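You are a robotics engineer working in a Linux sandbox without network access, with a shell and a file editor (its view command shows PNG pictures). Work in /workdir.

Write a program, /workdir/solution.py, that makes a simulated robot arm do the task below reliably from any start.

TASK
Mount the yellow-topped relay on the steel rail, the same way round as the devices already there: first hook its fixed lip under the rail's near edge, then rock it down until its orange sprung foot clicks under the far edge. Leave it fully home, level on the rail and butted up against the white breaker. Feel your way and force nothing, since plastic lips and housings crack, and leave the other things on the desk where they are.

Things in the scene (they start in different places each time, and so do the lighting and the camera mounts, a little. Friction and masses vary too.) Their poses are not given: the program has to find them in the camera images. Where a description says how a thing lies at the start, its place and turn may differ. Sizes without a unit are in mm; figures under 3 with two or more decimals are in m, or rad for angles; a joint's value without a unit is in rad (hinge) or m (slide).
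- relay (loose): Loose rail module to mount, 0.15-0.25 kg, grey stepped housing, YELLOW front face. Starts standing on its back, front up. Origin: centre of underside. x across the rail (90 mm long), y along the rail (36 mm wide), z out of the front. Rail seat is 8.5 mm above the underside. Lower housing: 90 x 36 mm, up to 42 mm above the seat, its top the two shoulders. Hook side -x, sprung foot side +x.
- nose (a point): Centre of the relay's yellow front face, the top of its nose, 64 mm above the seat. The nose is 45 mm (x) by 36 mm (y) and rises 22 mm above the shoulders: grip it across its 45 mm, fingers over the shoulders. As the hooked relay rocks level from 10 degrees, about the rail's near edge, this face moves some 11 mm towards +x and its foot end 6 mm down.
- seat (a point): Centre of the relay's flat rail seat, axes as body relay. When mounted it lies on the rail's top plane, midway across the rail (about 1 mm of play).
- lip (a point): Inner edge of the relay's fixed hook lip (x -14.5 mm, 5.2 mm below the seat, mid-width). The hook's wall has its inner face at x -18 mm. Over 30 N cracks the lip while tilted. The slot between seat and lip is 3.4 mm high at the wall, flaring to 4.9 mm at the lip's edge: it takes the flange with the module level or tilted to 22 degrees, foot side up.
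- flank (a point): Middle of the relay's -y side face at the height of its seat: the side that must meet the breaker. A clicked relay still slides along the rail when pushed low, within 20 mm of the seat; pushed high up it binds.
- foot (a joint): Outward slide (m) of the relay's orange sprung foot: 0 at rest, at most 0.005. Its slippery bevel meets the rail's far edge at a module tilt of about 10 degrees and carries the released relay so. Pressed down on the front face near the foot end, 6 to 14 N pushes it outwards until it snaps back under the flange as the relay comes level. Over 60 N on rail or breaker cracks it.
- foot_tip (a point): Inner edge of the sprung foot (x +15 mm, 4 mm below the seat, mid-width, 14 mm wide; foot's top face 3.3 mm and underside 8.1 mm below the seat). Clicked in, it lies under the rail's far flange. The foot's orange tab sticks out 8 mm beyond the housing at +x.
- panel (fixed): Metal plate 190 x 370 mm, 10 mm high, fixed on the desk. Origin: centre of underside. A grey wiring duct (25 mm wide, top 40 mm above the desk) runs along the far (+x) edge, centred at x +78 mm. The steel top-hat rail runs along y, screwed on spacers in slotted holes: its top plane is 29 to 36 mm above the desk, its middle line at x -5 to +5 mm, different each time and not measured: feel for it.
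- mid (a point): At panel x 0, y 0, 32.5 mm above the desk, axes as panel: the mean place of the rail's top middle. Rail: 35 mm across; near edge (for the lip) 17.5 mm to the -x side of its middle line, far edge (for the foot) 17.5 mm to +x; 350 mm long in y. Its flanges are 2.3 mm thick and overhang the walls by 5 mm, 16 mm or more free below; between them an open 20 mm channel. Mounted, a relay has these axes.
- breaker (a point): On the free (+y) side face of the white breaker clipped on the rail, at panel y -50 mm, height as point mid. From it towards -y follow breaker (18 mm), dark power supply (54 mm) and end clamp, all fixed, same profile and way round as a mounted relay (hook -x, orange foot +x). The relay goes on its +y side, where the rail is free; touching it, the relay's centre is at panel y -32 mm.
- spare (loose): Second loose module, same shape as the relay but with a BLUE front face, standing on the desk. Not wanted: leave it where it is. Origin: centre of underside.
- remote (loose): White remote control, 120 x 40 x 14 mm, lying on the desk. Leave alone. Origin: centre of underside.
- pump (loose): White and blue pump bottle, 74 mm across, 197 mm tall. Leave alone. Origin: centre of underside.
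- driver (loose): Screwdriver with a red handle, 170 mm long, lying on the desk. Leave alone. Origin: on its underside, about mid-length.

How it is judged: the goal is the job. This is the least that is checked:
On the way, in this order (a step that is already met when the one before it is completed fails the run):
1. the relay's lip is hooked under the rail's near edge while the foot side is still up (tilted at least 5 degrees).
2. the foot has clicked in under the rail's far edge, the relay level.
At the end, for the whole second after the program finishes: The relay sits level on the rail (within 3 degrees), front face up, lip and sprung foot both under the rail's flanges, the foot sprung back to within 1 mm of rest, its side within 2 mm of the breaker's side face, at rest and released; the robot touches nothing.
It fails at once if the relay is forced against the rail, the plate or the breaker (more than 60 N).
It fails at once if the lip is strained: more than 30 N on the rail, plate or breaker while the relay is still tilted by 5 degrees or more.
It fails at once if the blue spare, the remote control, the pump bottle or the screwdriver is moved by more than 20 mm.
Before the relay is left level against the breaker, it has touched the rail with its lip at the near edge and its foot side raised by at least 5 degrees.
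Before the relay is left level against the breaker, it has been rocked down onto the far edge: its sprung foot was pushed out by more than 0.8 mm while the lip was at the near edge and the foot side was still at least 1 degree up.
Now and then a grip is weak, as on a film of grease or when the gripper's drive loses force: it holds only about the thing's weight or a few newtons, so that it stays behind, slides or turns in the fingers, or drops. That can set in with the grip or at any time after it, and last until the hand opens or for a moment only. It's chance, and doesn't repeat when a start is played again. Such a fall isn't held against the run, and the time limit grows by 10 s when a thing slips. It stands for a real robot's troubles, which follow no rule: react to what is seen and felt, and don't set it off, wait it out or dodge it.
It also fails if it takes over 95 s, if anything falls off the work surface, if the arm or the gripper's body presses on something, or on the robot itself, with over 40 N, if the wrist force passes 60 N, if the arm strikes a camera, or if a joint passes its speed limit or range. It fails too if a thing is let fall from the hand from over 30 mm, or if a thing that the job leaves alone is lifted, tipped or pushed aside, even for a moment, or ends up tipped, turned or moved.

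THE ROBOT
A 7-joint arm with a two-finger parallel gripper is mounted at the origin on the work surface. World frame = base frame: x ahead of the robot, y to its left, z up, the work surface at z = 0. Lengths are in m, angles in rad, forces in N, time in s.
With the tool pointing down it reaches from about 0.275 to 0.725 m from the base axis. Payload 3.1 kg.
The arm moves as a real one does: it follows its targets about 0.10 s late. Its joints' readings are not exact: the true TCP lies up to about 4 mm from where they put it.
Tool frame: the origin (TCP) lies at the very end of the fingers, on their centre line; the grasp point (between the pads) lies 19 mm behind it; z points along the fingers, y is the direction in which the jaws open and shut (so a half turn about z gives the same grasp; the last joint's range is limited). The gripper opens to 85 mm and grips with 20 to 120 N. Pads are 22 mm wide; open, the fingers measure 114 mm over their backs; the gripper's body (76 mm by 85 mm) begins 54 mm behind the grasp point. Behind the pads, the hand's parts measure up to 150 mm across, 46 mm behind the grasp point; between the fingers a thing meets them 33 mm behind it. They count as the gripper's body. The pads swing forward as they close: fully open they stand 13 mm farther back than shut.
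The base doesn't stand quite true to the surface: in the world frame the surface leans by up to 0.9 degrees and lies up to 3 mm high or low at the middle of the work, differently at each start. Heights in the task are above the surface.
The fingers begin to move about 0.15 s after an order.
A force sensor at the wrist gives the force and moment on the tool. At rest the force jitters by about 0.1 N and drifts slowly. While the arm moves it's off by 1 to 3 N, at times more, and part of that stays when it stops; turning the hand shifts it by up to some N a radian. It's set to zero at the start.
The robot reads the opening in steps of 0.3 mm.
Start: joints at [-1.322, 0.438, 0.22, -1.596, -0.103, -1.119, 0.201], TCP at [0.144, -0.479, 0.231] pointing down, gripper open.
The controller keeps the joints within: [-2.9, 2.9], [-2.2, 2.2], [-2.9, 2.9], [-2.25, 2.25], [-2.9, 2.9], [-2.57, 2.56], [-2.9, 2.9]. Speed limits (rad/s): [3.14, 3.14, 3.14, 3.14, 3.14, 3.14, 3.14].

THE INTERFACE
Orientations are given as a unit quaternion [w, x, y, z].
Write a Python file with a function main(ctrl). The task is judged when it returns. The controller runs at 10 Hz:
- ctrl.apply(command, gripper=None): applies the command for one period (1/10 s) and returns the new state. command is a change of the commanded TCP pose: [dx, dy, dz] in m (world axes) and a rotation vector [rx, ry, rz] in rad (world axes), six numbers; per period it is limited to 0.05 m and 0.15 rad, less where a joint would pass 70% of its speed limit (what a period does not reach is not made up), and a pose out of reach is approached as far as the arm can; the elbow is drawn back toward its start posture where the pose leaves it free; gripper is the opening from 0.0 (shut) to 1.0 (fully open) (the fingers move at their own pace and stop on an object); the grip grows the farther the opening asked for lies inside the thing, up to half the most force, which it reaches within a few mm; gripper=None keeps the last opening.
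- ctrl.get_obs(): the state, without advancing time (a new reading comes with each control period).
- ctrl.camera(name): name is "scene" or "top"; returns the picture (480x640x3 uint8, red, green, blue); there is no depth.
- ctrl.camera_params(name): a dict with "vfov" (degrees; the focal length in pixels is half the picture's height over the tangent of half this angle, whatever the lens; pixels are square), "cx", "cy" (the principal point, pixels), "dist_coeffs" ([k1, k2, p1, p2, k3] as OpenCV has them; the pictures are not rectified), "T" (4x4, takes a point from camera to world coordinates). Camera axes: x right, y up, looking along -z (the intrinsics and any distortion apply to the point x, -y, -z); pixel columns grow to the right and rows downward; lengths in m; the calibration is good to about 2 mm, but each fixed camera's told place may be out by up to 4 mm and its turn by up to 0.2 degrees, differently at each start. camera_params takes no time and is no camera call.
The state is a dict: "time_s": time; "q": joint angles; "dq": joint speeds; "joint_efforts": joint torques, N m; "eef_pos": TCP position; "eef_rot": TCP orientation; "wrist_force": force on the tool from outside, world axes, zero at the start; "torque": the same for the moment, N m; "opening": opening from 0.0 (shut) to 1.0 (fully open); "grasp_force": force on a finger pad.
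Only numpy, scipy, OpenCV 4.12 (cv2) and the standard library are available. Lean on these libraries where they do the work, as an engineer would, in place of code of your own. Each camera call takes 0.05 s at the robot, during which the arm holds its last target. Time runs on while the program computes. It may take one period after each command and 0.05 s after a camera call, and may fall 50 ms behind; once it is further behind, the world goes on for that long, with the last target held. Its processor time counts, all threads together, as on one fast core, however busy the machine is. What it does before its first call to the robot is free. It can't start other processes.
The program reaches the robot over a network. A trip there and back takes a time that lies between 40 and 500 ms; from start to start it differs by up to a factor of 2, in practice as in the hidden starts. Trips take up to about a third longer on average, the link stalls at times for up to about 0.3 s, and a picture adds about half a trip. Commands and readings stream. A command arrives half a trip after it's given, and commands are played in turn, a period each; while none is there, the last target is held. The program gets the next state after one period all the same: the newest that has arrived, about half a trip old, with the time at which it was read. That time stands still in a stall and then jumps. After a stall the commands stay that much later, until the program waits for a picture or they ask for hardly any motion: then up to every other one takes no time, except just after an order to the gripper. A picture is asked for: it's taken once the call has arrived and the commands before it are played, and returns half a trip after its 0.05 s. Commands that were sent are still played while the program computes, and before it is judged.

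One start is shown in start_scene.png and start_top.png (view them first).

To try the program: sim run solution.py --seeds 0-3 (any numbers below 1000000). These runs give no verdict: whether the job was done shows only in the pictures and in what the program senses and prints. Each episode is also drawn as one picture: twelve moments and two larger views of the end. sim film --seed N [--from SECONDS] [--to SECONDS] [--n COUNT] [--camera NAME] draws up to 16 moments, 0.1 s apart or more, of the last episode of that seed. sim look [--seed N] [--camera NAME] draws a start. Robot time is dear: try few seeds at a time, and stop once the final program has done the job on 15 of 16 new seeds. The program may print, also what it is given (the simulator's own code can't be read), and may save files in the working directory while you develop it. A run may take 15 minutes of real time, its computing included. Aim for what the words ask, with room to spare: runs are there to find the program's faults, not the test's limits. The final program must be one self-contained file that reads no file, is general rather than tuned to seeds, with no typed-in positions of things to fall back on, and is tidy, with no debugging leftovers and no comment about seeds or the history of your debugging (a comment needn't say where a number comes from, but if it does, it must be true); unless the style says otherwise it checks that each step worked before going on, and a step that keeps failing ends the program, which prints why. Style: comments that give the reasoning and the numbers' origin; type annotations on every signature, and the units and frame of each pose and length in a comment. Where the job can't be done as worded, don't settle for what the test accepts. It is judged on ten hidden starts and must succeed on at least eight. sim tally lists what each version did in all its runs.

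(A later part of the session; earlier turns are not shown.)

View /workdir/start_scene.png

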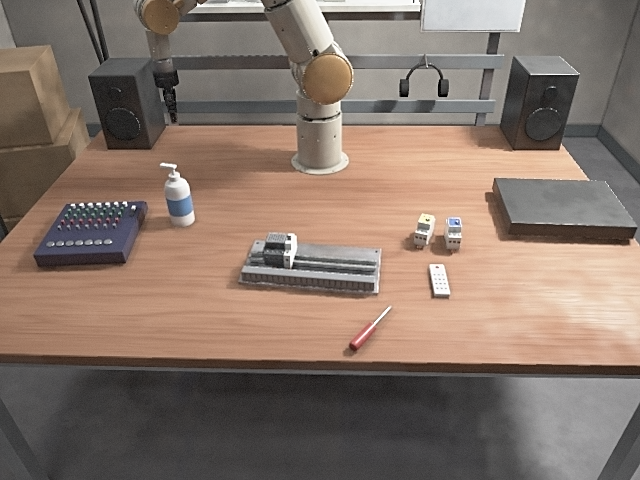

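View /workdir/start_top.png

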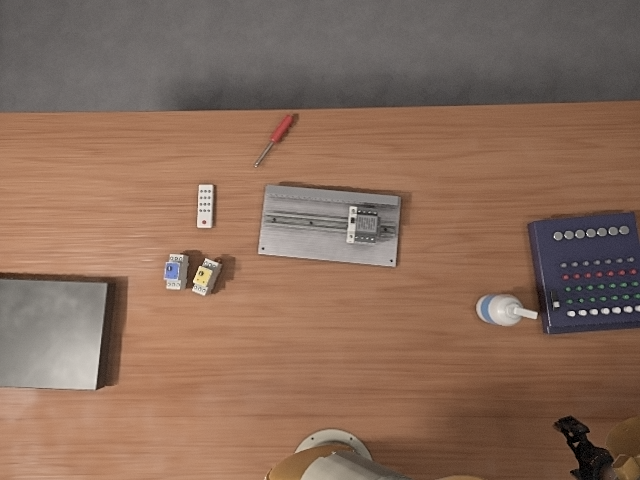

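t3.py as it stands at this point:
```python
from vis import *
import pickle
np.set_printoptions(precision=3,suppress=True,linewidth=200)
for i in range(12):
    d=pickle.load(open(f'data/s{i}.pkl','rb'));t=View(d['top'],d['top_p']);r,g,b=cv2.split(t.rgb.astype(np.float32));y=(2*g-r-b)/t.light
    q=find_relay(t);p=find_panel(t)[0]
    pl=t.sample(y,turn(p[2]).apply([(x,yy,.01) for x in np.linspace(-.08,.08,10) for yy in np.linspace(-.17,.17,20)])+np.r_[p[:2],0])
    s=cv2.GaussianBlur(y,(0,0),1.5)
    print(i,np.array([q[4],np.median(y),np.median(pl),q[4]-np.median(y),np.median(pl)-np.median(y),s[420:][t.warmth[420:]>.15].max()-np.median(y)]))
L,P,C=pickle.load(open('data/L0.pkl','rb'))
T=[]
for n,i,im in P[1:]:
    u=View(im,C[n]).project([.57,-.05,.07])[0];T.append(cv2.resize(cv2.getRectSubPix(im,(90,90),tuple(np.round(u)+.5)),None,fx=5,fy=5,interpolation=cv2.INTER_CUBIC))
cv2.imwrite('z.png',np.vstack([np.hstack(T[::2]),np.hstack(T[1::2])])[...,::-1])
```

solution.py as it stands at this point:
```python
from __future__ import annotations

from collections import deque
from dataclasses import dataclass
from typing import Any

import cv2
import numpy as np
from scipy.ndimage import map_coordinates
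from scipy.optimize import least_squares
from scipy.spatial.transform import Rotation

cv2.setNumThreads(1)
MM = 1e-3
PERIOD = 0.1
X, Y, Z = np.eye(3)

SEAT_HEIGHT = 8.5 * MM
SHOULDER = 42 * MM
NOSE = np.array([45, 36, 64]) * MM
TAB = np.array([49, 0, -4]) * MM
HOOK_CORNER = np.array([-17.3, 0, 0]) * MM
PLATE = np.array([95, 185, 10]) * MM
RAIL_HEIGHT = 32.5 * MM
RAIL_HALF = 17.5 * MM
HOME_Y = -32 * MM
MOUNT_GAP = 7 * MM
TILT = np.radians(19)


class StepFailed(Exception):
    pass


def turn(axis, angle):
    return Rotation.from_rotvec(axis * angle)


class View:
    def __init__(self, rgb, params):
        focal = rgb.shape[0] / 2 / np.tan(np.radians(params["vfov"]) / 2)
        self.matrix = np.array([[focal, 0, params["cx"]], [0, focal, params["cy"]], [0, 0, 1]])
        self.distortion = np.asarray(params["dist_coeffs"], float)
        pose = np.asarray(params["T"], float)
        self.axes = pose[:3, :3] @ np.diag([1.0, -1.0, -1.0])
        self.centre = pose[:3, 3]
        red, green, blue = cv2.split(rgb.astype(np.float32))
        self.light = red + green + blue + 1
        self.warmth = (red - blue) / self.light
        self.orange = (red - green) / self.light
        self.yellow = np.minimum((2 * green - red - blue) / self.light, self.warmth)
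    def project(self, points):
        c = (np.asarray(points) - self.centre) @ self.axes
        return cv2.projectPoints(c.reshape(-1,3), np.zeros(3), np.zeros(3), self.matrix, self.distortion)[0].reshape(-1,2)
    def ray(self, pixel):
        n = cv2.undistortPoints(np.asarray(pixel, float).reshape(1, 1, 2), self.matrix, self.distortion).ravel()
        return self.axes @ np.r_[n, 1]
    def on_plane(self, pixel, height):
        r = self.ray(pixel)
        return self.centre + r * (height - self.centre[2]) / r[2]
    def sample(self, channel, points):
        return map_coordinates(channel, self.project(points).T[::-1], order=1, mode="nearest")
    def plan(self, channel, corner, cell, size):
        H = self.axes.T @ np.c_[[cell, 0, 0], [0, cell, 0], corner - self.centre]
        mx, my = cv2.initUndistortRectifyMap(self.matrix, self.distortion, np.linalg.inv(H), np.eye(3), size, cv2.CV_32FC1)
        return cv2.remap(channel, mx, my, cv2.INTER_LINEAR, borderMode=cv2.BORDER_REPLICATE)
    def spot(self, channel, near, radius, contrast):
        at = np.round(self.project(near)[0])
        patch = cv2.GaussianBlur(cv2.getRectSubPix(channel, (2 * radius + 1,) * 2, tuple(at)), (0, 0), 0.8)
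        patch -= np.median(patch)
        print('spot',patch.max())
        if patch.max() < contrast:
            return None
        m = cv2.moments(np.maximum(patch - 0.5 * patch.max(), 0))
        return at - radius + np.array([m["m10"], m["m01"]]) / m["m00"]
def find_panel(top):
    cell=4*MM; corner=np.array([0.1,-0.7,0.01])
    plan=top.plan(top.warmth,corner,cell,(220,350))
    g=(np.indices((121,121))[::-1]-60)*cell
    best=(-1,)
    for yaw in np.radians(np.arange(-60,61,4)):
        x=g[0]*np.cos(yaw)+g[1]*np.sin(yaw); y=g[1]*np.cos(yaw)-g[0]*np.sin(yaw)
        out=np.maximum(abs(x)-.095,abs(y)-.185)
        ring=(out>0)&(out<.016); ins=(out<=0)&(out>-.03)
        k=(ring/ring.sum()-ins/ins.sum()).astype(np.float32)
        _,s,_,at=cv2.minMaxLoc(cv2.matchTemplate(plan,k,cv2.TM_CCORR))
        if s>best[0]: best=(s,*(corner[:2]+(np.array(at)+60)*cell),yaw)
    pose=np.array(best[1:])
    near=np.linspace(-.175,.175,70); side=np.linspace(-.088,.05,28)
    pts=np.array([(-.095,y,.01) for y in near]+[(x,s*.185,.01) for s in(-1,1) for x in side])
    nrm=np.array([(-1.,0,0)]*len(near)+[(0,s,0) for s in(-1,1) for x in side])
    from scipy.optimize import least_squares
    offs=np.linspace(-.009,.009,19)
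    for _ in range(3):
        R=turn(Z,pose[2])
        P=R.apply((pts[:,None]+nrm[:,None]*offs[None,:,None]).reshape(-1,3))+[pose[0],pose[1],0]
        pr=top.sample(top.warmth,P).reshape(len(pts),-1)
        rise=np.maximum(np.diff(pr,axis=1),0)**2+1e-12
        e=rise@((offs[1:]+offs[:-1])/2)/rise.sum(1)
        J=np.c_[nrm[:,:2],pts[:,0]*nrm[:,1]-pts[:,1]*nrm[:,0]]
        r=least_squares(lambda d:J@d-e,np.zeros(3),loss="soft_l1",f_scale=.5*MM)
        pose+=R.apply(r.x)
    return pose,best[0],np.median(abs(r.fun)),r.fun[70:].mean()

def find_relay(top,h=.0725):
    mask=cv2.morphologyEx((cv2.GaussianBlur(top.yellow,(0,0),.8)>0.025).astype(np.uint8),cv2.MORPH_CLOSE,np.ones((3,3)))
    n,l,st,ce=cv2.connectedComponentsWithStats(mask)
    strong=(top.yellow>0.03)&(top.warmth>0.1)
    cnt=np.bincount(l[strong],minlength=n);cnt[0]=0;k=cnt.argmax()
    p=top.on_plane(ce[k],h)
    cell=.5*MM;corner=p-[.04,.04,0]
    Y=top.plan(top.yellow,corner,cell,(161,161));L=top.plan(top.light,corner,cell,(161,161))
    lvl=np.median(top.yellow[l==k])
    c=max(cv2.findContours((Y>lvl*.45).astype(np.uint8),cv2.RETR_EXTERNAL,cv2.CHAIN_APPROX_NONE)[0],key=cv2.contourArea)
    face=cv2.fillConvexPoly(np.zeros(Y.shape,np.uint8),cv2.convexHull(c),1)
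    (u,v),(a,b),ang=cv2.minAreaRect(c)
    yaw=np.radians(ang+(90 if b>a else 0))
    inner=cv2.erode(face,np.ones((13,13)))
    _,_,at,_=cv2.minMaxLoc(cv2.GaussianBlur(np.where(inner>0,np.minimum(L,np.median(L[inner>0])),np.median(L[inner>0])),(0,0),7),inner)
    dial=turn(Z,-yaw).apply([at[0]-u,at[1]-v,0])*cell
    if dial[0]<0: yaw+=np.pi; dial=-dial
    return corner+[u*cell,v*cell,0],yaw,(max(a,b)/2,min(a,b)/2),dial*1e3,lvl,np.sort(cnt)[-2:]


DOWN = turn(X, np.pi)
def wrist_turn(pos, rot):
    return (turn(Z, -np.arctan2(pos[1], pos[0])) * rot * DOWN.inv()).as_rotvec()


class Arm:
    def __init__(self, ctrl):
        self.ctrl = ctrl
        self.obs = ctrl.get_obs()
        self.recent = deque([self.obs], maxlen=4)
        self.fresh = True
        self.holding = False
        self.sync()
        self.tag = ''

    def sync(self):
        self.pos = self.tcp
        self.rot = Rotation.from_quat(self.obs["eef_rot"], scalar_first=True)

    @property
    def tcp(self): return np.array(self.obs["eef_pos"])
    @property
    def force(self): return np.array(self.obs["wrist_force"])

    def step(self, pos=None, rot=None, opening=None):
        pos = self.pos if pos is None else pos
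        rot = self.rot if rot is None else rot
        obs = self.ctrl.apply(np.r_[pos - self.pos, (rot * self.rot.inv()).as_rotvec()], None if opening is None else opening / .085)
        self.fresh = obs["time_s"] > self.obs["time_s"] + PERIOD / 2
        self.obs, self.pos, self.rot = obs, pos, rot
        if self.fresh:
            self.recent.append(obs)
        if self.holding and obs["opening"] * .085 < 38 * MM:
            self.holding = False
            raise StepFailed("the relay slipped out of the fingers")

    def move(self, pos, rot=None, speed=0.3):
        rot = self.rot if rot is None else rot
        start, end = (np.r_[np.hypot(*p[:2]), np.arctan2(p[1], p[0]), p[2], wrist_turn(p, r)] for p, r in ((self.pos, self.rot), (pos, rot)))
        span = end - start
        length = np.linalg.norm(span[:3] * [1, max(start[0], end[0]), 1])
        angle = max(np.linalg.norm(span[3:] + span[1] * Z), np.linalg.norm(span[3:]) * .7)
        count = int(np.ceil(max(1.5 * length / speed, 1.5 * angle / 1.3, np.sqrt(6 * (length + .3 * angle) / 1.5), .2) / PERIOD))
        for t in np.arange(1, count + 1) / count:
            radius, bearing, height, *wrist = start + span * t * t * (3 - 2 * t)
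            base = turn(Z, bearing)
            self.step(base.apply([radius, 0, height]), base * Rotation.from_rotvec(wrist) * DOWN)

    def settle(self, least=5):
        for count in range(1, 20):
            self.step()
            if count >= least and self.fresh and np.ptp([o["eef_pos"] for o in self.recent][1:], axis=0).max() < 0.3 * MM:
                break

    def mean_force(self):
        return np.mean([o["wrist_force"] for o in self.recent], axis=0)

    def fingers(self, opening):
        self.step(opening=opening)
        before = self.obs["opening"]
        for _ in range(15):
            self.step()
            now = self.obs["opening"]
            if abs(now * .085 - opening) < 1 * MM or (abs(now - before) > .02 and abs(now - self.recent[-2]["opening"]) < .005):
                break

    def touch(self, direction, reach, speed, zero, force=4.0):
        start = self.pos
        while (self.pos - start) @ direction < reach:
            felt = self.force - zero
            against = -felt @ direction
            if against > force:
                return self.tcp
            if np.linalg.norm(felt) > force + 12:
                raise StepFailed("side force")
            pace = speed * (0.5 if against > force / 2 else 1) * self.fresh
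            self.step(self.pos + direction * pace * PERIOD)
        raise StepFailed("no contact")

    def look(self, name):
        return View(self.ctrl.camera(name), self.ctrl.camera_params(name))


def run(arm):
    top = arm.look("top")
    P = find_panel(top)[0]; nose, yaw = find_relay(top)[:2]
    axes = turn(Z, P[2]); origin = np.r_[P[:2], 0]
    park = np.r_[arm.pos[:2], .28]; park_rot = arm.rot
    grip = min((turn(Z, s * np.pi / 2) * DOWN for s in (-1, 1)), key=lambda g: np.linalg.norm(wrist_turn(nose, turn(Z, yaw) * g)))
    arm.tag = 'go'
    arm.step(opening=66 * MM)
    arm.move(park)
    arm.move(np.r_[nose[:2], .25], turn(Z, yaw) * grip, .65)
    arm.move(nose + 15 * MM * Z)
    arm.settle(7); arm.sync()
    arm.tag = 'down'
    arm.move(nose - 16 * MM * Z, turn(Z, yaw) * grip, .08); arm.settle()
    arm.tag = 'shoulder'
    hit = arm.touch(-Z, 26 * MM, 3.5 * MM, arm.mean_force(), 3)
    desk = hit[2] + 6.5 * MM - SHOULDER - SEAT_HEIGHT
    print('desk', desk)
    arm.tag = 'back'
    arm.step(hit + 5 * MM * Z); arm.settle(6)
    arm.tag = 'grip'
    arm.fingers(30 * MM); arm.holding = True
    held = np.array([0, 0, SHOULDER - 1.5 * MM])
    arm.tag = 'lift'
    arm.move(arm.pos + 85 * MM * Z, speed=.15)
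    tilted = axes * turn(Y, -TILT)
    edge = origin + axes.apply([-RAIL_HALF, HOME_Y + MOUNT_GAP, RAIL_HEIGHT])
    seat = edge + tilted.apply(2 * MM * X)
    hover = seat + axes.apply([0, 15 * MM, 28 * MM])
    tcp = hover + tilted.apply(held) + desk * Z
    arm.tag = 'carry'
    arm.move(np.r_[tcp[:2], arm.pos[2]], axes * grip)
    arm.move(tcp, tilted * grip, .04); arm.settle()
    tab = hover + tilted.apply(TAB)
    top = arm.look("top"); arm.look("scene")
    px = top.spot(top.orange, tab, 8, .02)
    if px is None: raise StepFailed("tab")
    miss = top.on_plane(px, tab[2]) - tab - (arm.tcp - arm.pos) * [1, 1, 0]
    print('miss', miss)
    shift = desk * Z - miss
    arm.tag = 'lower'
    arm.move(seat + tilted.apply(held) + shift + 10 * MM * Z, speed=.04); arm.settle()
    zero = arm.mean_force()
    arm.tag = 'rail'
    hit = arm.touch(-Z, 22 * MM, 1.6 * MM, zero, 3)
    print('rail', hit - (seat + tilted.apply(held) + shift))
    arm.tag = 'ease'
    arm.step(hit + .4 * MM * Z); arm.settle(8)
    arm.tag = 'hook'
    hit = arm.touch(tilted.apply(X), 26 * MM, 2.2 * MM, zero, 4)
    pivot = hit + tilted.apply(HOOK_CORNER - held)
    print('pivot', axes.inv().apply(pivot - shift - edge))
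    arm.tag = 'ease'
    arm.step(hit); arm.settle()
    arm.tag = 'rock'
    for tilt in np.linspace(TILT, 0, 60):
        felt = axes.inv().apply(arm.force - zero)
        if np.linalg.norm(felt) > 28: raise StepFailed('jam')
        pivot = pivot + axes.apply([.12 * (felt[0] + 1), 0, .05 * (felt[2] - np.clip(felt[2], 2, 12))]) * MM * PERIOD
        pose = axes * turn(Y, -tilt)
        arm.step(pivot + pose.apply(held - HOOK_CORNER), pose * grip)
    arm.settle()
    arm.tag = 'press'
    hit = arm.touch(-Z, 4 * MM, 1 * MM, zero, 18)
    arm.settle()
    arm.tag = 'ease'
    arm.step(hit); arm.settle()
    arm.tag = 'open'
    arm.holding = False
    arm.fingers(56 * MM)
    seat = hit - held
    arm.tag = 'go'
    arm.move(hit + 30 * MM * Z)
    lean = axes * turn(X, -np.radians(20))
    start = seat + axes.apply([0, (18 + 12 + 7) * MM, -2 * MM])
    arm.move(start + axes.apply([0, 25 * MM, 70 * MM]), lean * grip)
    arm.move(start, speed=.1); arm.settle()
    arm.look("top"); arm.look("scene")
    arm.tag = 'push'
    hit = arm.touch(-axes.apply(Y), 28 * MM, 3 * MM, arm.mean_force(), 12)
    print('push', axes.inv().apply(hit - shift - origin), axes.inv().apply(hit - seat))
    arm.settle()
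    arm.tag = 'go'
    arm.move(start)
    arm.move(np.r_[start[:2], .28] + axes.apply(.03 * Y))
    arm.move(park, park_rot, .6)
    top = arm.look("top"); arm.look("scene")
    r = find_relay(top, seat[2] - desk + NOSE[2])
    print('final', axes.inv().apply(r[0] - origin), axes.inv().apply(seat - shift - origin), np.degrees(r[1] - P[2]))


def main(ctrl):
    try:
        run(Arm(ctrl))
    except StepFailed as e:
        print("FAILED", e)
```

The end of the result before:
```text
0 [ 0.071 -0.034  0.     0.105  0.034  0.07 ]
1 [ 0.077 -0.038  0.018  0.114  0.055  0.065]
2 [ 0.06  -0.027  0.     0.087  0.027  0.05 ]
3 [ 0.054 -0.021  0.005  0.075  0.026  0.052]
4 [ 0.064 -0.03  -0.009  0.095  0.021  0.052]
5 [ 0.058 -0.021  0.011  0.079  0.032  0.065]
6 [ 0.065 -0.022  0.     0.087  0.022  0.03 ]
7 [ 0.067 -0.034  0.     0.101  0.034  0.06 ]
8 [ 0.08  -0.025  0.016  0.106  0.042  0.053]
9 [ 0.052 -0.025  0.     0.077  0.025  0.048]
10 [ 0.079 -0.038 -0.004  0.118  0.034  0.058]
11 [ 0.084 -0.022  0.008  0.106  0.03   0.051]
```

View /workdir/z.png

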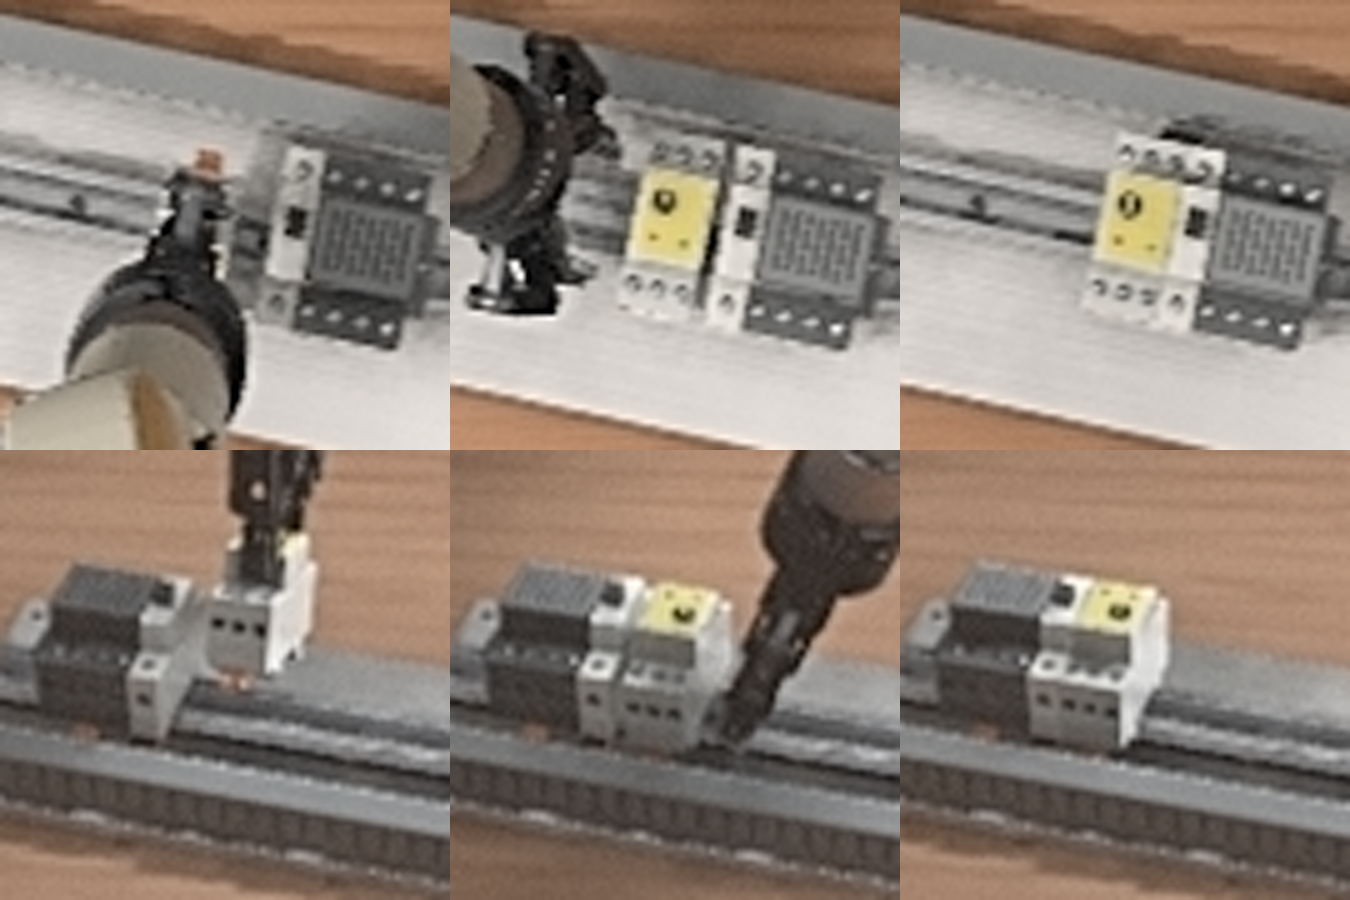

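```bash
cd /workdir; cat > solution.py <<'E'
"""Mount the yellow-topped relay on the rail, butted against the breaker.

The cameras resolve about 2.5 mm a pixel, so they only bring the hand near; the rest is felt.
The relay is gripped by its nose, set tilted on the rail's near edge, slid until the hook stops
it, rocked level about that edge, let go, and pushed along the rail low on its flank.

Units: m, rad, N, s. Frames:
  world  the robot's base frame, as the arm's readings give it;
  seen   the world as the top camera gives it with the desk at z = 0 (off by some mm);
  panel  x across the rail, away from the robot; y along it, away from the breaker; z up;
  relay  the task's relay axes, with the origin at the centre of the rail seat.
"""
from __future__ import annotations

from collections import deque
from dataclasses import dataclass
from typing import Any

import cv2
import numpy as np
from scipy.ndimage import map_coordinates
from scipy.optimize import least_squares
from scipy.spatial.transform import Rotation

MM = 1e-3  # m
X, Y, Z = np.eye(3)

# Relay (m, relay frame), from the task's sizes.
SEAT_HEIGHT = 8.5 * MM  # seat above the underside
SHOULDER = 42 * MM
NOSE_HEIGHT = 64 * MM
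NOSE_LENGTH = 45 * MM
WIDTH = 36 * MM
TAB = np.array([49, 0, -4]) * MM  # the part of the orange tab that sticks out
HOOK = np.array([-17.3, 0, 0]) * MM  # where the seat meets the rail's edge when hooked at TILT

# Panel (m, panel frame), from the task's sizes.
PLATE_HALF = np.array([95, 185]) * MM
PLATE_HEIGHT = 10 * MM
MEAN_EDGE = np.array([-17.5, 0, 32.5]) * MM  # mean place of the rail's near top edge
HOME_Y = -32 * MM  # the relay's centre when it touches the breaker
MOUNT_Y = HOME_Y + 7 * MM  # hooked here, so that nothing rubs on the breaker while rocking

# Robot, from the task.
PERIOD = 0.1  # s
FULL_OPENING = 85 * MM
DOWN = Rotation.from_rotvec(np.pi * X)  # tool pointing down, its x along world x

# Below about 17 degrees the foot lands on the far flange first; the slot takes up to 22.
TILT = np.radians(19)
BEVEL_TILT = np.radians(9)  # a hooked relay that has not clicked rests about so
PUSH_LEAN = np.radians(25)  # keeps the wide upper hand off the relay and out of the camera's way
OPEN_WIDE = 66 * MM  # 10 mm of room each side of the nose, the fingertips still over the shoulders
OPEN_NARROW = 56 * MM  # frees the nose, and straddles the rail for the push
SQUEEZE = 30 * MM  # well inside the nose: full grip, and an empty hand shows in the opening
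# How far the fingertips stand behind the TCP, from the pads' swing of 13 mm at full opening.
TIP_BACK_WIDE = 6.5 * MM
TIP_BACK_GRIP = 2 * MM
HELD = (SHOULDER + 0.5 * MM - TIP_BACK_GRIP) * Z  # TCP in the relay frame: tips just off the shoulders
TRAVEL_HEIGHT = 0.27  # TCP (m, world) well over the 197 mm pump bottle
CARRY_LIFT = 90 * MM  # underside above the desk: clears the 72.5 mm spare and its dial
ATTEMPTS = 3


class StepFailed(Exception):
    """A step did not do what it should; the message says how."""


def turn(axis: np.ndarray, angle: float) -> Rotation:
    """Rotation by angle (rad) about a unit axis."""
    return Rotation.from_rotvec(axis * angle)


@dataclass
class Pose:
    """A frame's origin (m) and axes within a parent frame."""

    pos: np.ndarray
    rot: Rotation

    def at(self, local: np.ndarray) -> np.ndarray:
        """Points (m) of this frame, in the parent frame."""
        return self.pos + self.rot.apply(local)

    def local(self, point: np.ndarray) -> np.ndarray:
        """Points (m) of the parent frame, in this frame."""
        return self.rot.inv().apply(point - self.pos)


# ---------------------------------------------------------------------------------- seeing


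class View:
    """One calibrated picture, with colour measures that do not depend on brightness."""

    def __init__(self, rgb: np.ndarray, params: dict[str, Any]) -> None:
        focal = rgb.shape[0] / 2 / np.tan(np.radians(params["vfov"]) / 2)  # pixels
        self.matrix = np.array([[focal, 0, params["cx"]], [0, focal, params["cy"]], [0, 0, 1]])
        self.distortion = np.array(params["dist_coeffs"], float)
        pose = np.array(params["T"], float)
        self.axes = pose[:3, :3] @ np.diag([1.0, -1.0, -1.0])  # OpenCV's camera axes in the world
        self.centre = pose[:3, 3]  # m, seen
        red, green, blue = cv2.split(rgb.astype(np.float32))
        self.light = red + green + blue + 1
        self.warmth = (red - blue) / self.light  # high on wood, nil on metal
        self.orange = (red - green) / self.light
        # Above nil only for yellow: wood has too little green, and green things are not warm.
        self.yellow = np.maximum(np.minimum((2 * green - red - blue) / self.light, self.warmth), 0)

    def project(self, points: np.ndarray) -> np.ndarray:
        """Pixels (n x 2) of points (m, seen)."""
        local = (points.reshape(-1, 3) - self.centre) @ self.axes
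        pixels, _ = cv2.projectPoints(local, np.zeros(3), np.zeros(3), self.matrix, self.distortion)
        return pixels.reshape(-1, 2)

    def on_plane(self, pixel: np.ndarray, point: np.ndarray, normal: np.ndarray = Z) -> np.ndarray:
        """Where (m, seen) a pixel's ray meets the plane through point (m, seen)."""
        flat = cv2.undistortPoints(pixel.reshape(1, 1, 2), self.matrix, self.distortion).ravel()
        ray = self.axes @ np.r_[flat, 1]
        return self.centre + ray * ((point - self.centre) @ normal) / (ray @ normal)

    def sample(self, channel: np.ndarray, points: np.ndarray) -> np.ndarray:
        """A channel's values at points (m, seen)."""
        return map_coordinates(channel, self.project(points).T[::-1], order=1, mode="nearest")

    def plan(self, channel: np.ndarray, corner: np.ndarray, cell: float, size: tuple[int, int]) -> np.ndarray:
        """True-to-scale map of the level plane through corner (m, seen): columns x, rows y, cell in m."""
        to_camera = self.axes.T @ np.c_[cell * X, cell * Y, corner - self.centre]
        maps = cv2.initUndistortRectifyMap(
            self.matrix, self.distortion, np.linalg.inv(to_camera), np.eye(3), size, cv2.CV_32FC1)
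        return cv2.remap(channel, *maps, cv2.INTER_LINEAR, borderMode=cv2.BORDER_REPLICATE)

    def spot(self, channel: np.ndarray, near: np.ndarray, radius: int) -> np.ndarray | None:
        """Centre pixel of the strongest patch within radius pixels of near (m, seen), if any."""
        middle = np.round(self.project(near)[0])
        patch = cv2.getRectSubPix(channel, (2 * radius + 1,) * 2, tuple(middle))
        patch = cv2.GaussianBlur(patch - np.median(patch), (0, 0), 0.8)
        if patch.max() < 0.02:
            return None
        moments = cv2.moments(np.maximum(patch - 0.4 * patch.max(), 0))
        return middle - radius + np.array([moments["m10"], moments["m01"]]) / moments["m00"]


def fit_outline(view: View, channel: np.ndarray, pose: Pose, corners: np.ndarray, reach: float) -> Pose:
    """Refine a level pose (seen) so that the channel rises outwards across an outline.

    The outline joins corners (m, the pose's frame) anticlockwise; edges are sought within reach (m).
    """
    points, normals = [], []
    for start, end in zip(corners, corners[1:]):
        length = np.linalg.norm(end - start)
        along = (end - start) / length
        for distance in np.linspace(5 * MM, length - 5 * MM, int(length / (3 * MM))):  # corners blur
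            points.append(start + distance * along)
            normals.append(np.cross(along, Z))
    points, normals = np.array(points), np.array(normals)
    slopes = np.c_[normals[:, :2], np.cross(points, normals)[:, 2]]  # edge shift per x, y and yaw
    offsets = np.linspace(-reach, reach, 19)
    across = (points[:, None] + normals[:, None] * offsets[:, None]).reshape(-1, 3)
    for _ in range(3):
        profiles = view.sample(channel, pose.at(across)).reshape(len(points), -1)
        weights = np.maximum(np.diff(profiles), 0) ** 2 + 1e-12
        edges = weights @ (offsets[1:] + offsets[:-1]) / 2 / weights.sum(axis=1)
        x, y, yaw = least_squares(lambda d: slopes @ d - edges, np.zeros(3), loss="soft_l1", f_scale=MM).x
        pose = Pose(pose.at(np.array([x, y, 0])), pose.rot * turn(Z, yaw))
    return pose


def find_panel(top: View) -> Pose:
    """The panel's pose (seen): the grey rectangle of its size on the wood, its +x the far side."""
    cell, half = 4 * MM, 60  # m; cells from the template's middle to its rim
    corner = np.array([0.05, -0.75, PLATE_HEIGHT])  # m, seen: the map spans the desk ahead
    plan = top.plan(top.warmth, corner, cell, (235, 375))
    rows, columns = (np.indices((2 * half + 1,) * 2) - half) * cell
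    matches = []
    for yaw in np.radians(np.arange(-88, 89, 4)):
        x = columns * np.cos(yaw) + rows * np.sin(yaw)
        y = rows * np.cos(yaw) - columns * np.sin(yaw)
        beyond = np.maximum(abs(x) - PLATE_HALF[0], abs(y) - PLATE_HALF[1])
        wood, metal = (beyond > 0) & (beyond < 16 * MM), (beyond <= 0) & (beyond > -30 * MM)
        template = (wood / wood.sum() - metal / metal.sum()).astype(np.float32)
        _, contrast, _, place = cv2.minMaxLoc(cv2.matchTemplate(plan, template, cv2.TM_CCORR))
        matches.append((contrast, place, yaw))
    contrast, place, yaw = max(matches)
    if contrast < 0.06:  # the panel measured 0.13 to 0.16
        raise StepFailed("the panel is not in the top picture")
    pose = Pose(np.r_[corner[:2] + (np.array(place) + half) * cell, 0], turn(Z, yaw))
    # The duct stands over the far edge, so only the near edge and the sides short of it are fitted.
    outline = np.array([[0.6, 1], [-1, 1], [-1, -1], [0.6, -1]]) * PLATE_HALF
    return fit_outline(top, top.warmth, pose, np.c_[outline, np.full(4, PLATE_HEIGHT)], 9 * MM)


def find_nose(top: View, height: float) -> Pose:
    """Pose (seen, relay axes) of the yellow face, taken to lie level at height (m) above the desk."""
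    # The face measured 0.05 to 0.085; the arm's ochre caps can pass this threshold but stay paler.
    smooth = cv2.GaussianBlur(top.yellow * (top.warmth > 0.1), (0, 0), 4)
    _, strength, _, pixel = cv2.minMaxLoc(smooth)
    if strength < 0.02:
        raise StepFailed("the relay's yellow face is not in the top picture")
    cell, half = 0.5 * MM, 100  # m; cells
    corner = top.on_plane(np.array(pixel, float), height * Z) - half * cell * (X + Y)
    face = top.plan(top.yellow, corner, cell, (2 * half + 1,) * 2) > 0.55 * strength
    contours, _ = cv2.findContours(face.astype(np.uint8), cv2.RETR_EXTERNAL, cv2.CHAIN_APPROX_SIMPLE)
    middle, sides, degrees = cv2.minAreaRect(max(contours, key=cv2.contourArea))
    if not np.allclose(np.sort(sides) * cell, [WIDTH, NOSE_LENGTH], atol=13 * MM):
        raise StepFailed("the relay is not standing front face up")
    yaw = np.radians(degrees + 90 * (sides[1] > sides[0]))
    pose = Pose(corner + np.r_[middle, 0] * cell, turn(Z, yaw))
    outline = np.array([[1, 1, 0], [-1, 1, 0], [-1, -1, 0], [1, -1, 0], [1, 1, 0]]) * [NOSE_LENGTH, WIDTH, 0] / 2
    pose = fit_outline(top, -top.yellow, pose, outline, 6 * MM)
    # In the pictures the dark dial sits 6 mm to the foot side and 6 mm to +y; the tab is often hidden.
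    dial = np.array([[6 + dx, 6 + dy, 0] for dx in range(-4, 5, 2) for dy in range(-4, 5, 2)]) * MM
    if top.sample(top.light, pose.at(dial)).mean() > top.sample(top.light, pose.at(-dial)).mean():
        pose.rot = pose.rot * turn(Z, np.pi)
    return pose


# ---------------------------------------------------------------------------------- moving


def polar(pose: Pose) -> np.ndarray:
    """A tool pose (world) as radius (m), bearing (rad), height (m) and the wrist's rotation vector (rad).

    Straight lines in these go round the base and never wind the last joint through its limit.
    """
    x, y, z = pose.pos
    bearing = np.arctan2(y, x)
    return np.r_[np.hypot(x, y), bearing, z, (turn(Z, -bearing) * pose.rot * DOWN.inv()).as_rotvec()]


class Arm:
    """Keeps the commanded TCP pose (pos in m, rot; world) and the latest readings."""

    def __init__(self, ctrl: Any) -> None:
        self.ctrl = ctrl
        self.obs = ctrl.get_obs()
        self.recent = deque([self.obs] * 4, maxlen=4)  # the last distinct readings
        self.fresh = True  # False while the link stalls
        self.holding = False
        self.sync()

    @property
    def tcp(self) -> np.ndarray:
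        """Measured TCP (m, world)."""
        return np.array(self.obs["eef_pos"])

    @property
    def force(self) -> np.ndarray:
        """Force on the tool (N, world)."""
        return np.array(self.obs["wrist_force"])

    @property
    def opening(self) -> float:
        """Gap between the pads (m)."""
        return self.obs["opening"] * FULL_OPENING

    def sync(self) -> None:
        """Take the resting arm's pose for the commanded one, which the controller does not report."""
        self.pos = self.tcp
        self.rot = Rotation.from_quat(self.obs["eef_rot"], scalar_first=True)

    def look(self, camera: str) -> View:
        """Take a picture."""
        return View(self.ctrl.camera(camera), self.ctrl.camera_params(camera))

    def step(self, pos: np.ndarray, rot: Rotation | None = None, opening: float | None = None) -> None:
        """Command a TCP pose (m, world) and opening (m) for one period; None leaves a thing as it is."""
        rot = self.rot if rot is None else rot
        change = np.r_[pos - self.pos, (rot * self.rot.inv()).as_rotvec()]
        obs = self.ctrl.apply(change, None if opening is None else opening / FULL_OPENING)
        self.fresh = obs["time_s"] > self.obs["time_s"] + PERIOD / 2
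        self.obs, self.pos, self.rot = obs, pos, rot
        if self.fresh:
            self.recent.append(obs)
        if self.holding and self.opening < NOSE_LENGTH - 7 * MM:
            self.holding = False
            raise StepFailed("the relay slipped out of the fingers")

    def move(self, pos: np.ndarray, rot: Rotation | None = None, speed: float = 0.3) -> None:
        """Ease through free space to a TCP pose (m, world) at up to speed (m/s)."""
        start = polar(Pose(self.pos, self.rot))
        span = polar(Pose(pos, self.rot if rot is None else rot)) - start
        length = np.linalg.norm(span[:3] * [1, start[0] + span[0] / 2, 1])  # m
        angle = max(np.linalg.norm(span[3:]), np.linalg.norm(span[3:] + span[1] * Z))  # rad
        # The cubic ease peaks at 1.5 times its mean speed and 6 * span / time^2 in acceleration.
        # 1.3 rad/s is under the controller's limit, past which motion is lost; 1.5 m/s^2 is gentle.
        seconds = max(1.5 * length / speed, 1.5 * angle / 1.3, np.sqrt(6 * (length + 0.3 * angle) / 1.5))
        count = int(seconds / PERIOD) + 1
        for t in np.arange(1, count + 1) / count:
            now = start + span * t * t * (3 - 2 * t)
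            base = turn(Z, now[1])
            self.step(base.apply([now[0], 0, now[2]]), base * Rotation.from_rotvec(now[3:]) * DOWN)

    def settle(self) -> np.ndarray:
        """Wait until the commands under way are played and the arm rests; return the mean force (N, world)."""
        for count in range(1, 21):
            self.step(self.pos)
            drift = np.ptp([obs["eef_pos"] for obs in self.recent][1:], axis=0).max()
            if count >= 5 and self.fresh and drift < 0.3 * MM:
                break
        return np.mean([obs["wrist_force"] for obs in self.recent], axis=0)

    def fingers(self, opening: float) -> None:
        """Order an opening (m) and wait until the fingers reach it or stop on something."""
        before = self.opening
        self.step(self.pos, opening=opening)
        for _ in range(15):
            stopped = abs(self.recent[-1]["opening"] - self.recent[-2]["opening"]) * FULL_OPENING < 0.4 * MM
            if abs(self.opening - opening) < MM or (stopped and abs(self.opening - before) > 3 * MM):
                return
            self.step(self.pos)

    def touch(self, what: str, path: np.ndarray, speed: float, force: float, zero: np.ndarray) -> np.ndarray:
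        """Creep along path (m, world) at speed (m/s) until it resists with force (N) over zero (N, world).

        Returns the measured TCP (m, world) there. About 0.45 s of commands are still under way by
        then, so the speed sets the peak force: the arm measured 17 N/mm downwards, 5 N/mm sideways.
        """
        start, reach = self.pos, np.linalg.norm(path)
        direction = path / reach
        while (self.pos - start) @ direction < reach:
            felt = self.force - zero
            against = -felt @ direction
            if against > force:
                return self.tcp
            if np.linalg.norm(felt) > 22:
                raise StepFailed(f"something is in the way to {what}")
            pace = speed * (0.5 if against > force / 2 else 1) if self.fresh else 0  # never advance blind
            self.step(self.pos + direction * pace * PERIOD)
        raise StepFailed(f"did not feel {what}")


# ---------------------------------------------------------------------------------- the job


class Job:
    """The steps of the mounting, and what they have learnt about the scene."""

    def __init__(self, arm: Arm) -> None:
        self.arm = arm
        self.park = Pose(np.r_[arm.pos[:2], TRAVEL_HEIGHT], arm.rot)  # TCP (world) clear of both views
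        top, scene = arm.look("top"), arm.look("scene")
        self.panel = find_panel(top)  # seen
        self.nose = find_nose(top, SEAT_HEIGHT + NOSE_HEIGHT)  # seen: where to grip next
        self.stand = self.nose  # seen: a place known to have room for the relay
        self.desk = None  # the desk's height (m, world), once felt
        self.grip = DOWN  # the tool's axes in the relay frame
        self.shift = np.zeros(3)  # m, world minus seen, at the rail
        # The cameras disagree by up to 10 mm. The nose, whose height is known, gives the
        # shift (m) that brings the scene camera into the seen frame.
        self.scene_shift = np.zeros(3)
        pixel = scene.spot(scene.yellow, self.nose.pos, 14)
        if pixel is not None:
            self.scene_shift = self.nose.pos - scene.on_plane(pixel, self.nose.pos, scene.axes[:, 2])

    def look_scene(self) -> View:
        """A scene picture in the seen frame."""
        scene = self.arm.look("scene")
        scene.centre = scene.centre + self.scene_shift
        return scene

    def tilted(self, tilt: float) -> Rotation:
        """The relay's axes (world) when square to the rail with its foot side up by tilt (rad)."""
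        return self.panel.rot * turn(Y, -tilt)

    def hooked_hand(self, edge: np.ndarray, tilt: float) -> Pose:
        """The TCP pose (world) that holds the relay hooked on edge (m, world) at tilt (rad)."""
        axes = self.tilted(tilt)
        return Pose(edge + axes.apply(HELD - HOOK), axes * self.grip)

    def close_on_nose(self) -> None:
        """Grip, and grip anew if the pads report too little force."""
        arm = self.arm
        for _ in range(ATTEMPTS):
            arm.fingers(SQUEEZE)
            if abs(arm.opening - NOSE_LENGTH) < 3.5 * MM and arm.obs["grasp_force"] > 20:
                arm.holding = True
                return
            arm.fingers(OPEN_NARROW)
        raise StepFailed("the fingers did not get a firm hold across the nose")

    def release(self) -> None:
        """Let go of the relay where it is supported."""
        self.arm.holding = False
        self.arm.fingers(OPEN_NARROW)

    def pick(self) -> None:
        """Grip the nose with the fingertips at the shoulders, which fixes the seat in the hand, and lift."""
        arm, nose = self.arm, self.nose
        # Of the two equal grasps, the one that turns the last joint less.
        grips = [turn(Z, side * np.pi / 2) * DOWN for side in (-1, 1)]
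        self.grip = min(grips, key=lambda grip: abs(polar(Pose(nose.pos, nose.rot * grip))[5]))
        hand = nose.rot * self.grip
        arm.step(arm.pos, opening=OPEN_WIDE)
        arm.move(np.r_[arm.pos[:2], TRAVEL_HEIGHT])
        arm.move(np.r_[nose.pos[:2], TRAVEL_HEIGHT - 20 * MM], hand, 0.65)
        arm.move(nose.pos + 15 * MM * Z)
        arm.settle()
        arm.sync()
        expected = nose.pos - (NOSE_HEIGHT - SHOULDER + TIP_BACK_WIDE) * Z  # TCP at the touch, seen
        arm.move(expected + 13 * MM * Z, hand, 0.07)
        touched = arm.touch("the relay's shoulders", -28 * MM * Z, 3.5 * MM, 3, arm.settle())
        if self.desk is None:
            self.desk = touched[2] - expected[2]
        arm.step(touched + (HELD[2] - SHOULDER + TIP_BACK_WIDE) * Z)
        arm.settle()
        self.close_on_nose()
        arm.move(np.r_[arm.pos[:2], self.desk + CARRY_LIFT + SEAT_HEIGHT + HELD[2]], speed=0.15)

    def bring_to_rail(self) -> float:
        """Hold the relay tilted just over the rail's near edge; return how far (m) it may have slid down."""
        arm, axes = self.arm, self.tilted(TILT)
        # At TILT the edge has a 20 mm window between hook and foot, centred 2 mm behind the seat's middle.
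        landed = self.panel.at(MEAN_EDGE + MOUNT_Y * Y) + axes.apply(2 * MM * X)  # seat, seen
        hover = Pose(landed + self.panel.rot.apply([0, 15 * MM, 28 * MM]), axes)  # clear despite all errors
        tcp = hover.at(HELD) + self.desk * Z
        arm.move(np.r_[tcp[:2], arm.pos[2]], self.panel.rot * self.grip)
        arm.move(tcp, axes * self.grip, 0.06)
        arm.settle()
        # The tilt shows the orange tab to both cameras. From above it ties the hand to the
        # panel's picture; from the front its height tells whether the relay has slid in the pads.
        top, scene = arm.look("top"), self.look_scene()
        tab = hover.at(TAB)
        pixel = top.spot(top.orange, tab, 8)
        if pixel is None:
            raise StepFailed("the orange foot is not at the far side of the hand")
        seen = top.on_plane(pixel, tab)
        self.shift = arm.tcp - hover.at(HELD) + tab - seen
        pixel = scene.spot(scene.orange, seen - 8 * MM * Z, 5)
        sag = 8 * MM if pixel is None else tab[2] - triangulate(top, seen, scene, pixel)[2]
        print("DBG tab", self.panel.rot.inv().apply(self.shift), sag)
        sag = max(sag, 0)
        # The 10 mm cover the rail's height (3.5 mm) and the desk's lean from where it was felt.
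        arm.move(landed + axes.apply(HELD) + self.shift + (10 * MM + sag) * Z, speed=0.04)
        return sag

    def hook(self, sag: float) -> tuple[np.ndarray, np.ndarray]:
        """Feel the rail's top with the seat, then its edge with the hook; sag (m) lengthens the search.

        Returns the edge (m, world) and the force reading (N, world) of the freely held relay.
        """
        arm, axes = self.arm, self.tilted(TILT)
        zero = arm.settle()
        touched = arm.touch("the rail's top", -(22 * MM + sag) * Z, 1.7 * MM, 3, zero)
        start = touched + 0.7 * MM * Z  # puts the flange midway in the slot's 1.1 mm of play
        along = axes.apply(X)
        for distance in np.linspace(0, 2 * MM, 12):  # unloads the seat before its drag can pass for the hook
            arm.step(start + distance * along)
        touched = arm.touch("the rail's edge in the hook", 25 * MM * along, 2.8 * MM, 4, zero)
        hooked = start + ((touched - start) @ along - 0.3 * MM) * along  # less the flex at 4 N
        arm.step(hooked)
        edge = hooked + axes.apply(HOOK - HELD)
        off = self.panel.local(edge - self.shift) - MEAN_EDGE
        print("DBG edge", off, arm.obs["time_s"])
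        if abs(off[0]) > 9 * MM:  # the rail lies within 5 mm
            raise StepFailed("the hook stopped where the rail's edge cannot be")
        return edge, zero

    def rock(self, edge: np.ndarray, zero: np.ndarray, tilt: float) -> np.ndarray:
        """Rock from tilt (rad) to level about edge (m, world), seat the relay and let go; return the edge.

        The pivot yields to the force over zero (N, world), slowly enough for the link's delay.
        """
        arm, panel = self.arm, self.panel.rot
        gains = np.array([0.2, 0.1, 0.05]) * MM  # m/s per N, panel axes
        for _ in range(150):
            felt = panel.inv().apply(arm.force - zero)
            load = np.linalg.norm(felt)
            if load > 26:
                raise StepFailed("the relay jams while rocking down")
            if arm.fresh:
                # Keep the hook lightly on the edge, and bear down once the foot is on its bevel.
                wanted = np.array([-1.5, 0, np.clip(felt[2], 2 if tilt < BEVEL_TILT else -1, 6)])
                edge = edge + panel.apply(gains * (felt - wanted)) * PERIOD
                if load < 18:  # the foot needs 14 N at most
                    tilt = max(tilt - np.radians(3.5) * PERIOD, 0)
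            hand = self.hooked_hand(edge, tilt)
            arm.step(hand.pos, hand.rot)
            if tilt == 0:
                break
        else:
            raise StepFailed("the relay does not come level")
        arm.settle()
        touched = arm.touch("the rail under the level seat", -8 * MM * Z, 1.2 * MM, 5, zero)
        print("DBG seated", panel.inv().apply(touched - hand.pos), arm.obs["time_s"])
        arm.step(touched + 0.5 * MM * Z)
        self.release()
        return touched + panel.apply(HOOK - HELD)

    def push_start(self, edge: np.ndarray) -> np.ndarray:
        """TCP (m, world) with the leaning fingertips at the seat's height, short of the flank.

        The pads reach 10 mm ahead of the TCP, and the grip may have been 8 mm off centre.
        """
        return edge + self.panel.rot.apply((WIDTH / 2 + 18 * MM) * Y - 2 * MM * Z - HOOK)

    def stand_back(self, edge: np.ndarray) -> np.ndarray:
        """Lean the hand out of the top view; return the nose's offset (m, panel) from home on edge (m, world)."""
        arm, panel = self.arm, self.panel
        lean = panel.rot * turn(X, -PUSH_LEAN)
        arm.move(self.push_start(edge) + lean.apply(80 * MM * Z), lean * self.grip)
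        rail = panel.local(edge - self.shift) - HOOK  # the rail's top middle
        arm.step(arm.pos)
        nose = find_nose(arm.look("top"), MEAN_EDGE[2] + NOSE_HEIGHT)
        offset = panel.local(nose.pos) - [rail[0], HOME_Y, nose.pos[2]]
        print("DBG nose", offset, np.degrees((panel.rot.inv() * nose.rot).magnitude()))
        if (panel.rot.inv() * nose.rot).magnitude() > np.radians(8):
            raise StepFailed("the relay sits askew on the rail")
        return offset

    def click_in(self, edge: np.ndarray, zero: np.ndarray) -> np.ndarray:
        """Rock the hooked relay down until it stays level when let go; edge (m, world), zero (N, world)."""
        arm, tilt = self.arm, TILT
        for retry in range(2):
            if retry:
                tilt = BEVEL_TILT
                hand = self.hooked_hand(edge, tilt)
                arm.move(hand.at(-32 * MM * Z), hand.rot)
                arm.move(hand.at(-MM * Z), speed=0.05)
                arm.settle()
                self.close_on_nose()
            edge = self.rock(edge, zero, tilt)
            arm.move(arm.pos + 32 * MM * Z)
            across = self.stand_back(edge)[0]
            if abs(across) < 4.5 * MM:  # left on the foot's bevel, the nose stands 11 mm short
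                return edge
            if not -15 * MM < across < 0:
                break
        raise StepFailed("the relay does not sit level on the rail")

    def butt_up(self, edge: np.ndarray) -> None:
        """Slide the relay clicked in at edge (m, world) to the breaker, pushing low with a fingertip each side."""
        arm, start = self.arm, self.push_start(edge)
        for force in (5, 14):  # N; sliding measured under 1 N
            arm.move(start, speed=0.12)
            arm.touch("the breaker", self.panel.rot.apply(-34 * MM * Y), 5 * MM, force, arm.settle())
            arm.move(start)
            offset = self.stand_back(edge)
            if abs(offset[0]) < 4.5 * MM and offset[1] < 2.5 * MM:  # about a pixel; the touch is the finer check
                return
        raise StepFailed("the relay stops short of the breaker")

    def recover(self) -> None:
        """After a failed step: put a held relay back on the desk, clear the view and find the relay anew."""
        arm = self.arm
        try:
            if arm.holding:
                self.put_back()
        except StepFailed as failure:
            print(f"While putting the relay back: {failure}.")
            if arm.holding:
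                raise
        arm.step(arm.pos, opening=OPEN_NARROW)
        arm.move(np.r_[arm.pos[:2], TRAVEL_HEIGHT])
        arm.move(self.park.pos, self.park.rot, 0.65)
        top, scene = arm.look("top"), self.look_scene()
        self.nose = find_nose(top, SEAT_HEIGHT + NOSE_HEIGHT)
        if np.all(abs(self.panel.local(self.nose.pos)[:2]) < PLATE_HALF + 20 * MM):  # fell on the panel
            pixel = scene.spot(scene.yellow, self.nose.pos + 20 * MM * Z, 18)
            if pixel is None:
                raise StepFailed("the relay's height on the panel cannot be seen")
            self.nose = find_nose(top, triangulate(top, self.nose.pos, scene, pixel)[2])

    def put_back(self) -> None:
        """Draw the hook off the rail and stand the relay where it started."""
        arm = self.arm
        height = self.desk + CARRY_LIFT + SEAT_HEIGHT + HELD[2]
        arm.move(arm.pos + (arm.rot * self.grip.inv()).apply([-6 * MM, 0, 0.5 * MM]), speed=5 * MM)
        arm.move(np.r_[arm.pos[:2], height], speed=0.08)
        standing = self.stand.at(HELD - NOSE_HEIGHT * Z) + self.desk * Z
        arm.move(np.r_[standing[:2], height], self.stand.rot * self.grip)
        arm.move(standing + 15 * MM * Z, speed=0.12)
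        arm.step(arm.touch("the desk", -20 * MM * Z, 4 * MM, 3, arm.settle()))
        self.release()

    def run(self) -> None:
        """Mount the relay, starting over if it is lost or will not hook, then push it home."""
        for attempt in range(1, ATTEMPTS + 1):
            try:
                self.pick()
                sag = self.bring_to_rail()
                edge = self.click_in(*self.hook(sag))
                break
            except StepFailed as failure:
                if attempt == ATTEMPTS:
                    raise
                print(f"Attempt {attempt} failed at {self.arm.obs['time_s']:.0f} s: {failure}.")
                self.recover()
        self.butt_up(edge)


def triangulate(top: View, point: np.ndarray, scene: View, pixel: np.ndarray) -> np.ndarray:
    """The place (m, seen) on the top camera's ray through point (m, seen) that the scene shows at pixel."""
    ray = point - top.centre
    return scene.on_plane(pixel, point, np.cross(ray, np.cross(ray, scene.centre - point)))


def main(ctrl: Any) -> None:
    """Do the job, or stop and say why not."""
    cv2.setNumThreads(1)  # all threads' processor time counts
    try:
        Job(Arm(ctrl)).run()
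    except StepFailed as failure:
        print(f"Stopped: {failure}.")
    else:
        print("The relay is clicked in and butted against the breaker.")
E
cat > t4.py <<'E'
from solution import *
import pickle,time,vis
np.set_printoptions(precision=1,suppress=True,linewidth=200)
for i in range(12):
    d=pickle.load(open(f'data/s{i}.pkl','rb'));t=time.process_time();v=View(d['top'],d['top_p']);p=find_panel(v);n=find_nose(v,.0725);t=time.process_time()-t
    n2=find_nose(View(d['top2'],d['top_p']),.0725)
    w=vis.View(d['top'],d['top_p']);P=vis.find_panel(w)[0];q=vis.find_relay(w)
    a=lambda r,y:round((r*turn(Z,-y)).as_rotvec(degrees=True)[2],2)
    print(i,(p.pos[:2]-P[:2])*1e3,a(p.rot,P[2]),(n.pos-q[0])*1e3,a(n.rot,q[1]),a(n2.rot,q[1]),round(t,2))
E
python3 t4.py
cat > summ.py <<'E'
import pickle,sys,itertools,numpy as np
for s in sys.argv[1:]:
    L=pickle.load(open(f'data/L{s}.pkl','rb'))[0];out=[]
    for k,g in itertools.groupby(L,key=lambda o:'rock' if o['tag'].endswith('.rock') else 'hook' if 'hook' in o['tag'] else o['tag'].split('.')[0].replace('rock','seat')):
        g=list(g);out.append(f"{k[:6]}@{g[-1]['time_s']:.0f}:{max(np.linalg.norm(o['wrist_force']) for o in g):.0f}N")
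    w=[round(o['time_s'],1) for o in L if 38<o['opening']*85<47 and o['grasp_force']<45]
    print(s,' '.join(out),'q7',round(max(abs(o['q'][6]) for o in L),2),'q4',round(max(abs(o['q'][3]) for o in L),2),'weak',w[:1],w[-1:],len(w))
E
```

```text
0 [-0.  0.] -0.0 [ 0.4 -0.2  0. ] -1.57 -0.47 0.06
1 [-0. -0.] -0.0 [ 0.2 -0.8  0. ] 0.4 0.67 0.05
2 [0. 0.] 0.01 [0.4 3.  0. ] -1.23 0.08 0.05
3 [ 0. -0.] 0.0 [-0.3  0.2  0. ] -0.86 0.8 0.05
4 [0. 0.] 0.01 [ 0.2 -0.9  0. ] 0.41 -0.08 0.05
5 [-0.  0.] -0.0 [-0.4 -0.4  0. ] -1.42 -0.22 0.05
6 [-0. -0.] -0.01 [-0.3  0.2  0. ] 2.73 1.61 0.05
7 [0. 0.] 0.01 [-0.  -0.7  0. ] -1.28 -0.22 0.05
8 [-0.  0.] 0.0 [0.7 0.2 0. ] -2.46 -3.08 0.05
9 [ 0.  -0.1] 0.01 [ 0.8 -0.3  0. ] -0.12 0.07 0.05
10 [-0. -0.] 0.01 [ 0.4 -0.7  0. ] -1.07 -1.58 0.05
11 [ 0. -0.] -0.0 [-0.4  0.3  0. ] 0.24 0.48 0.05
```

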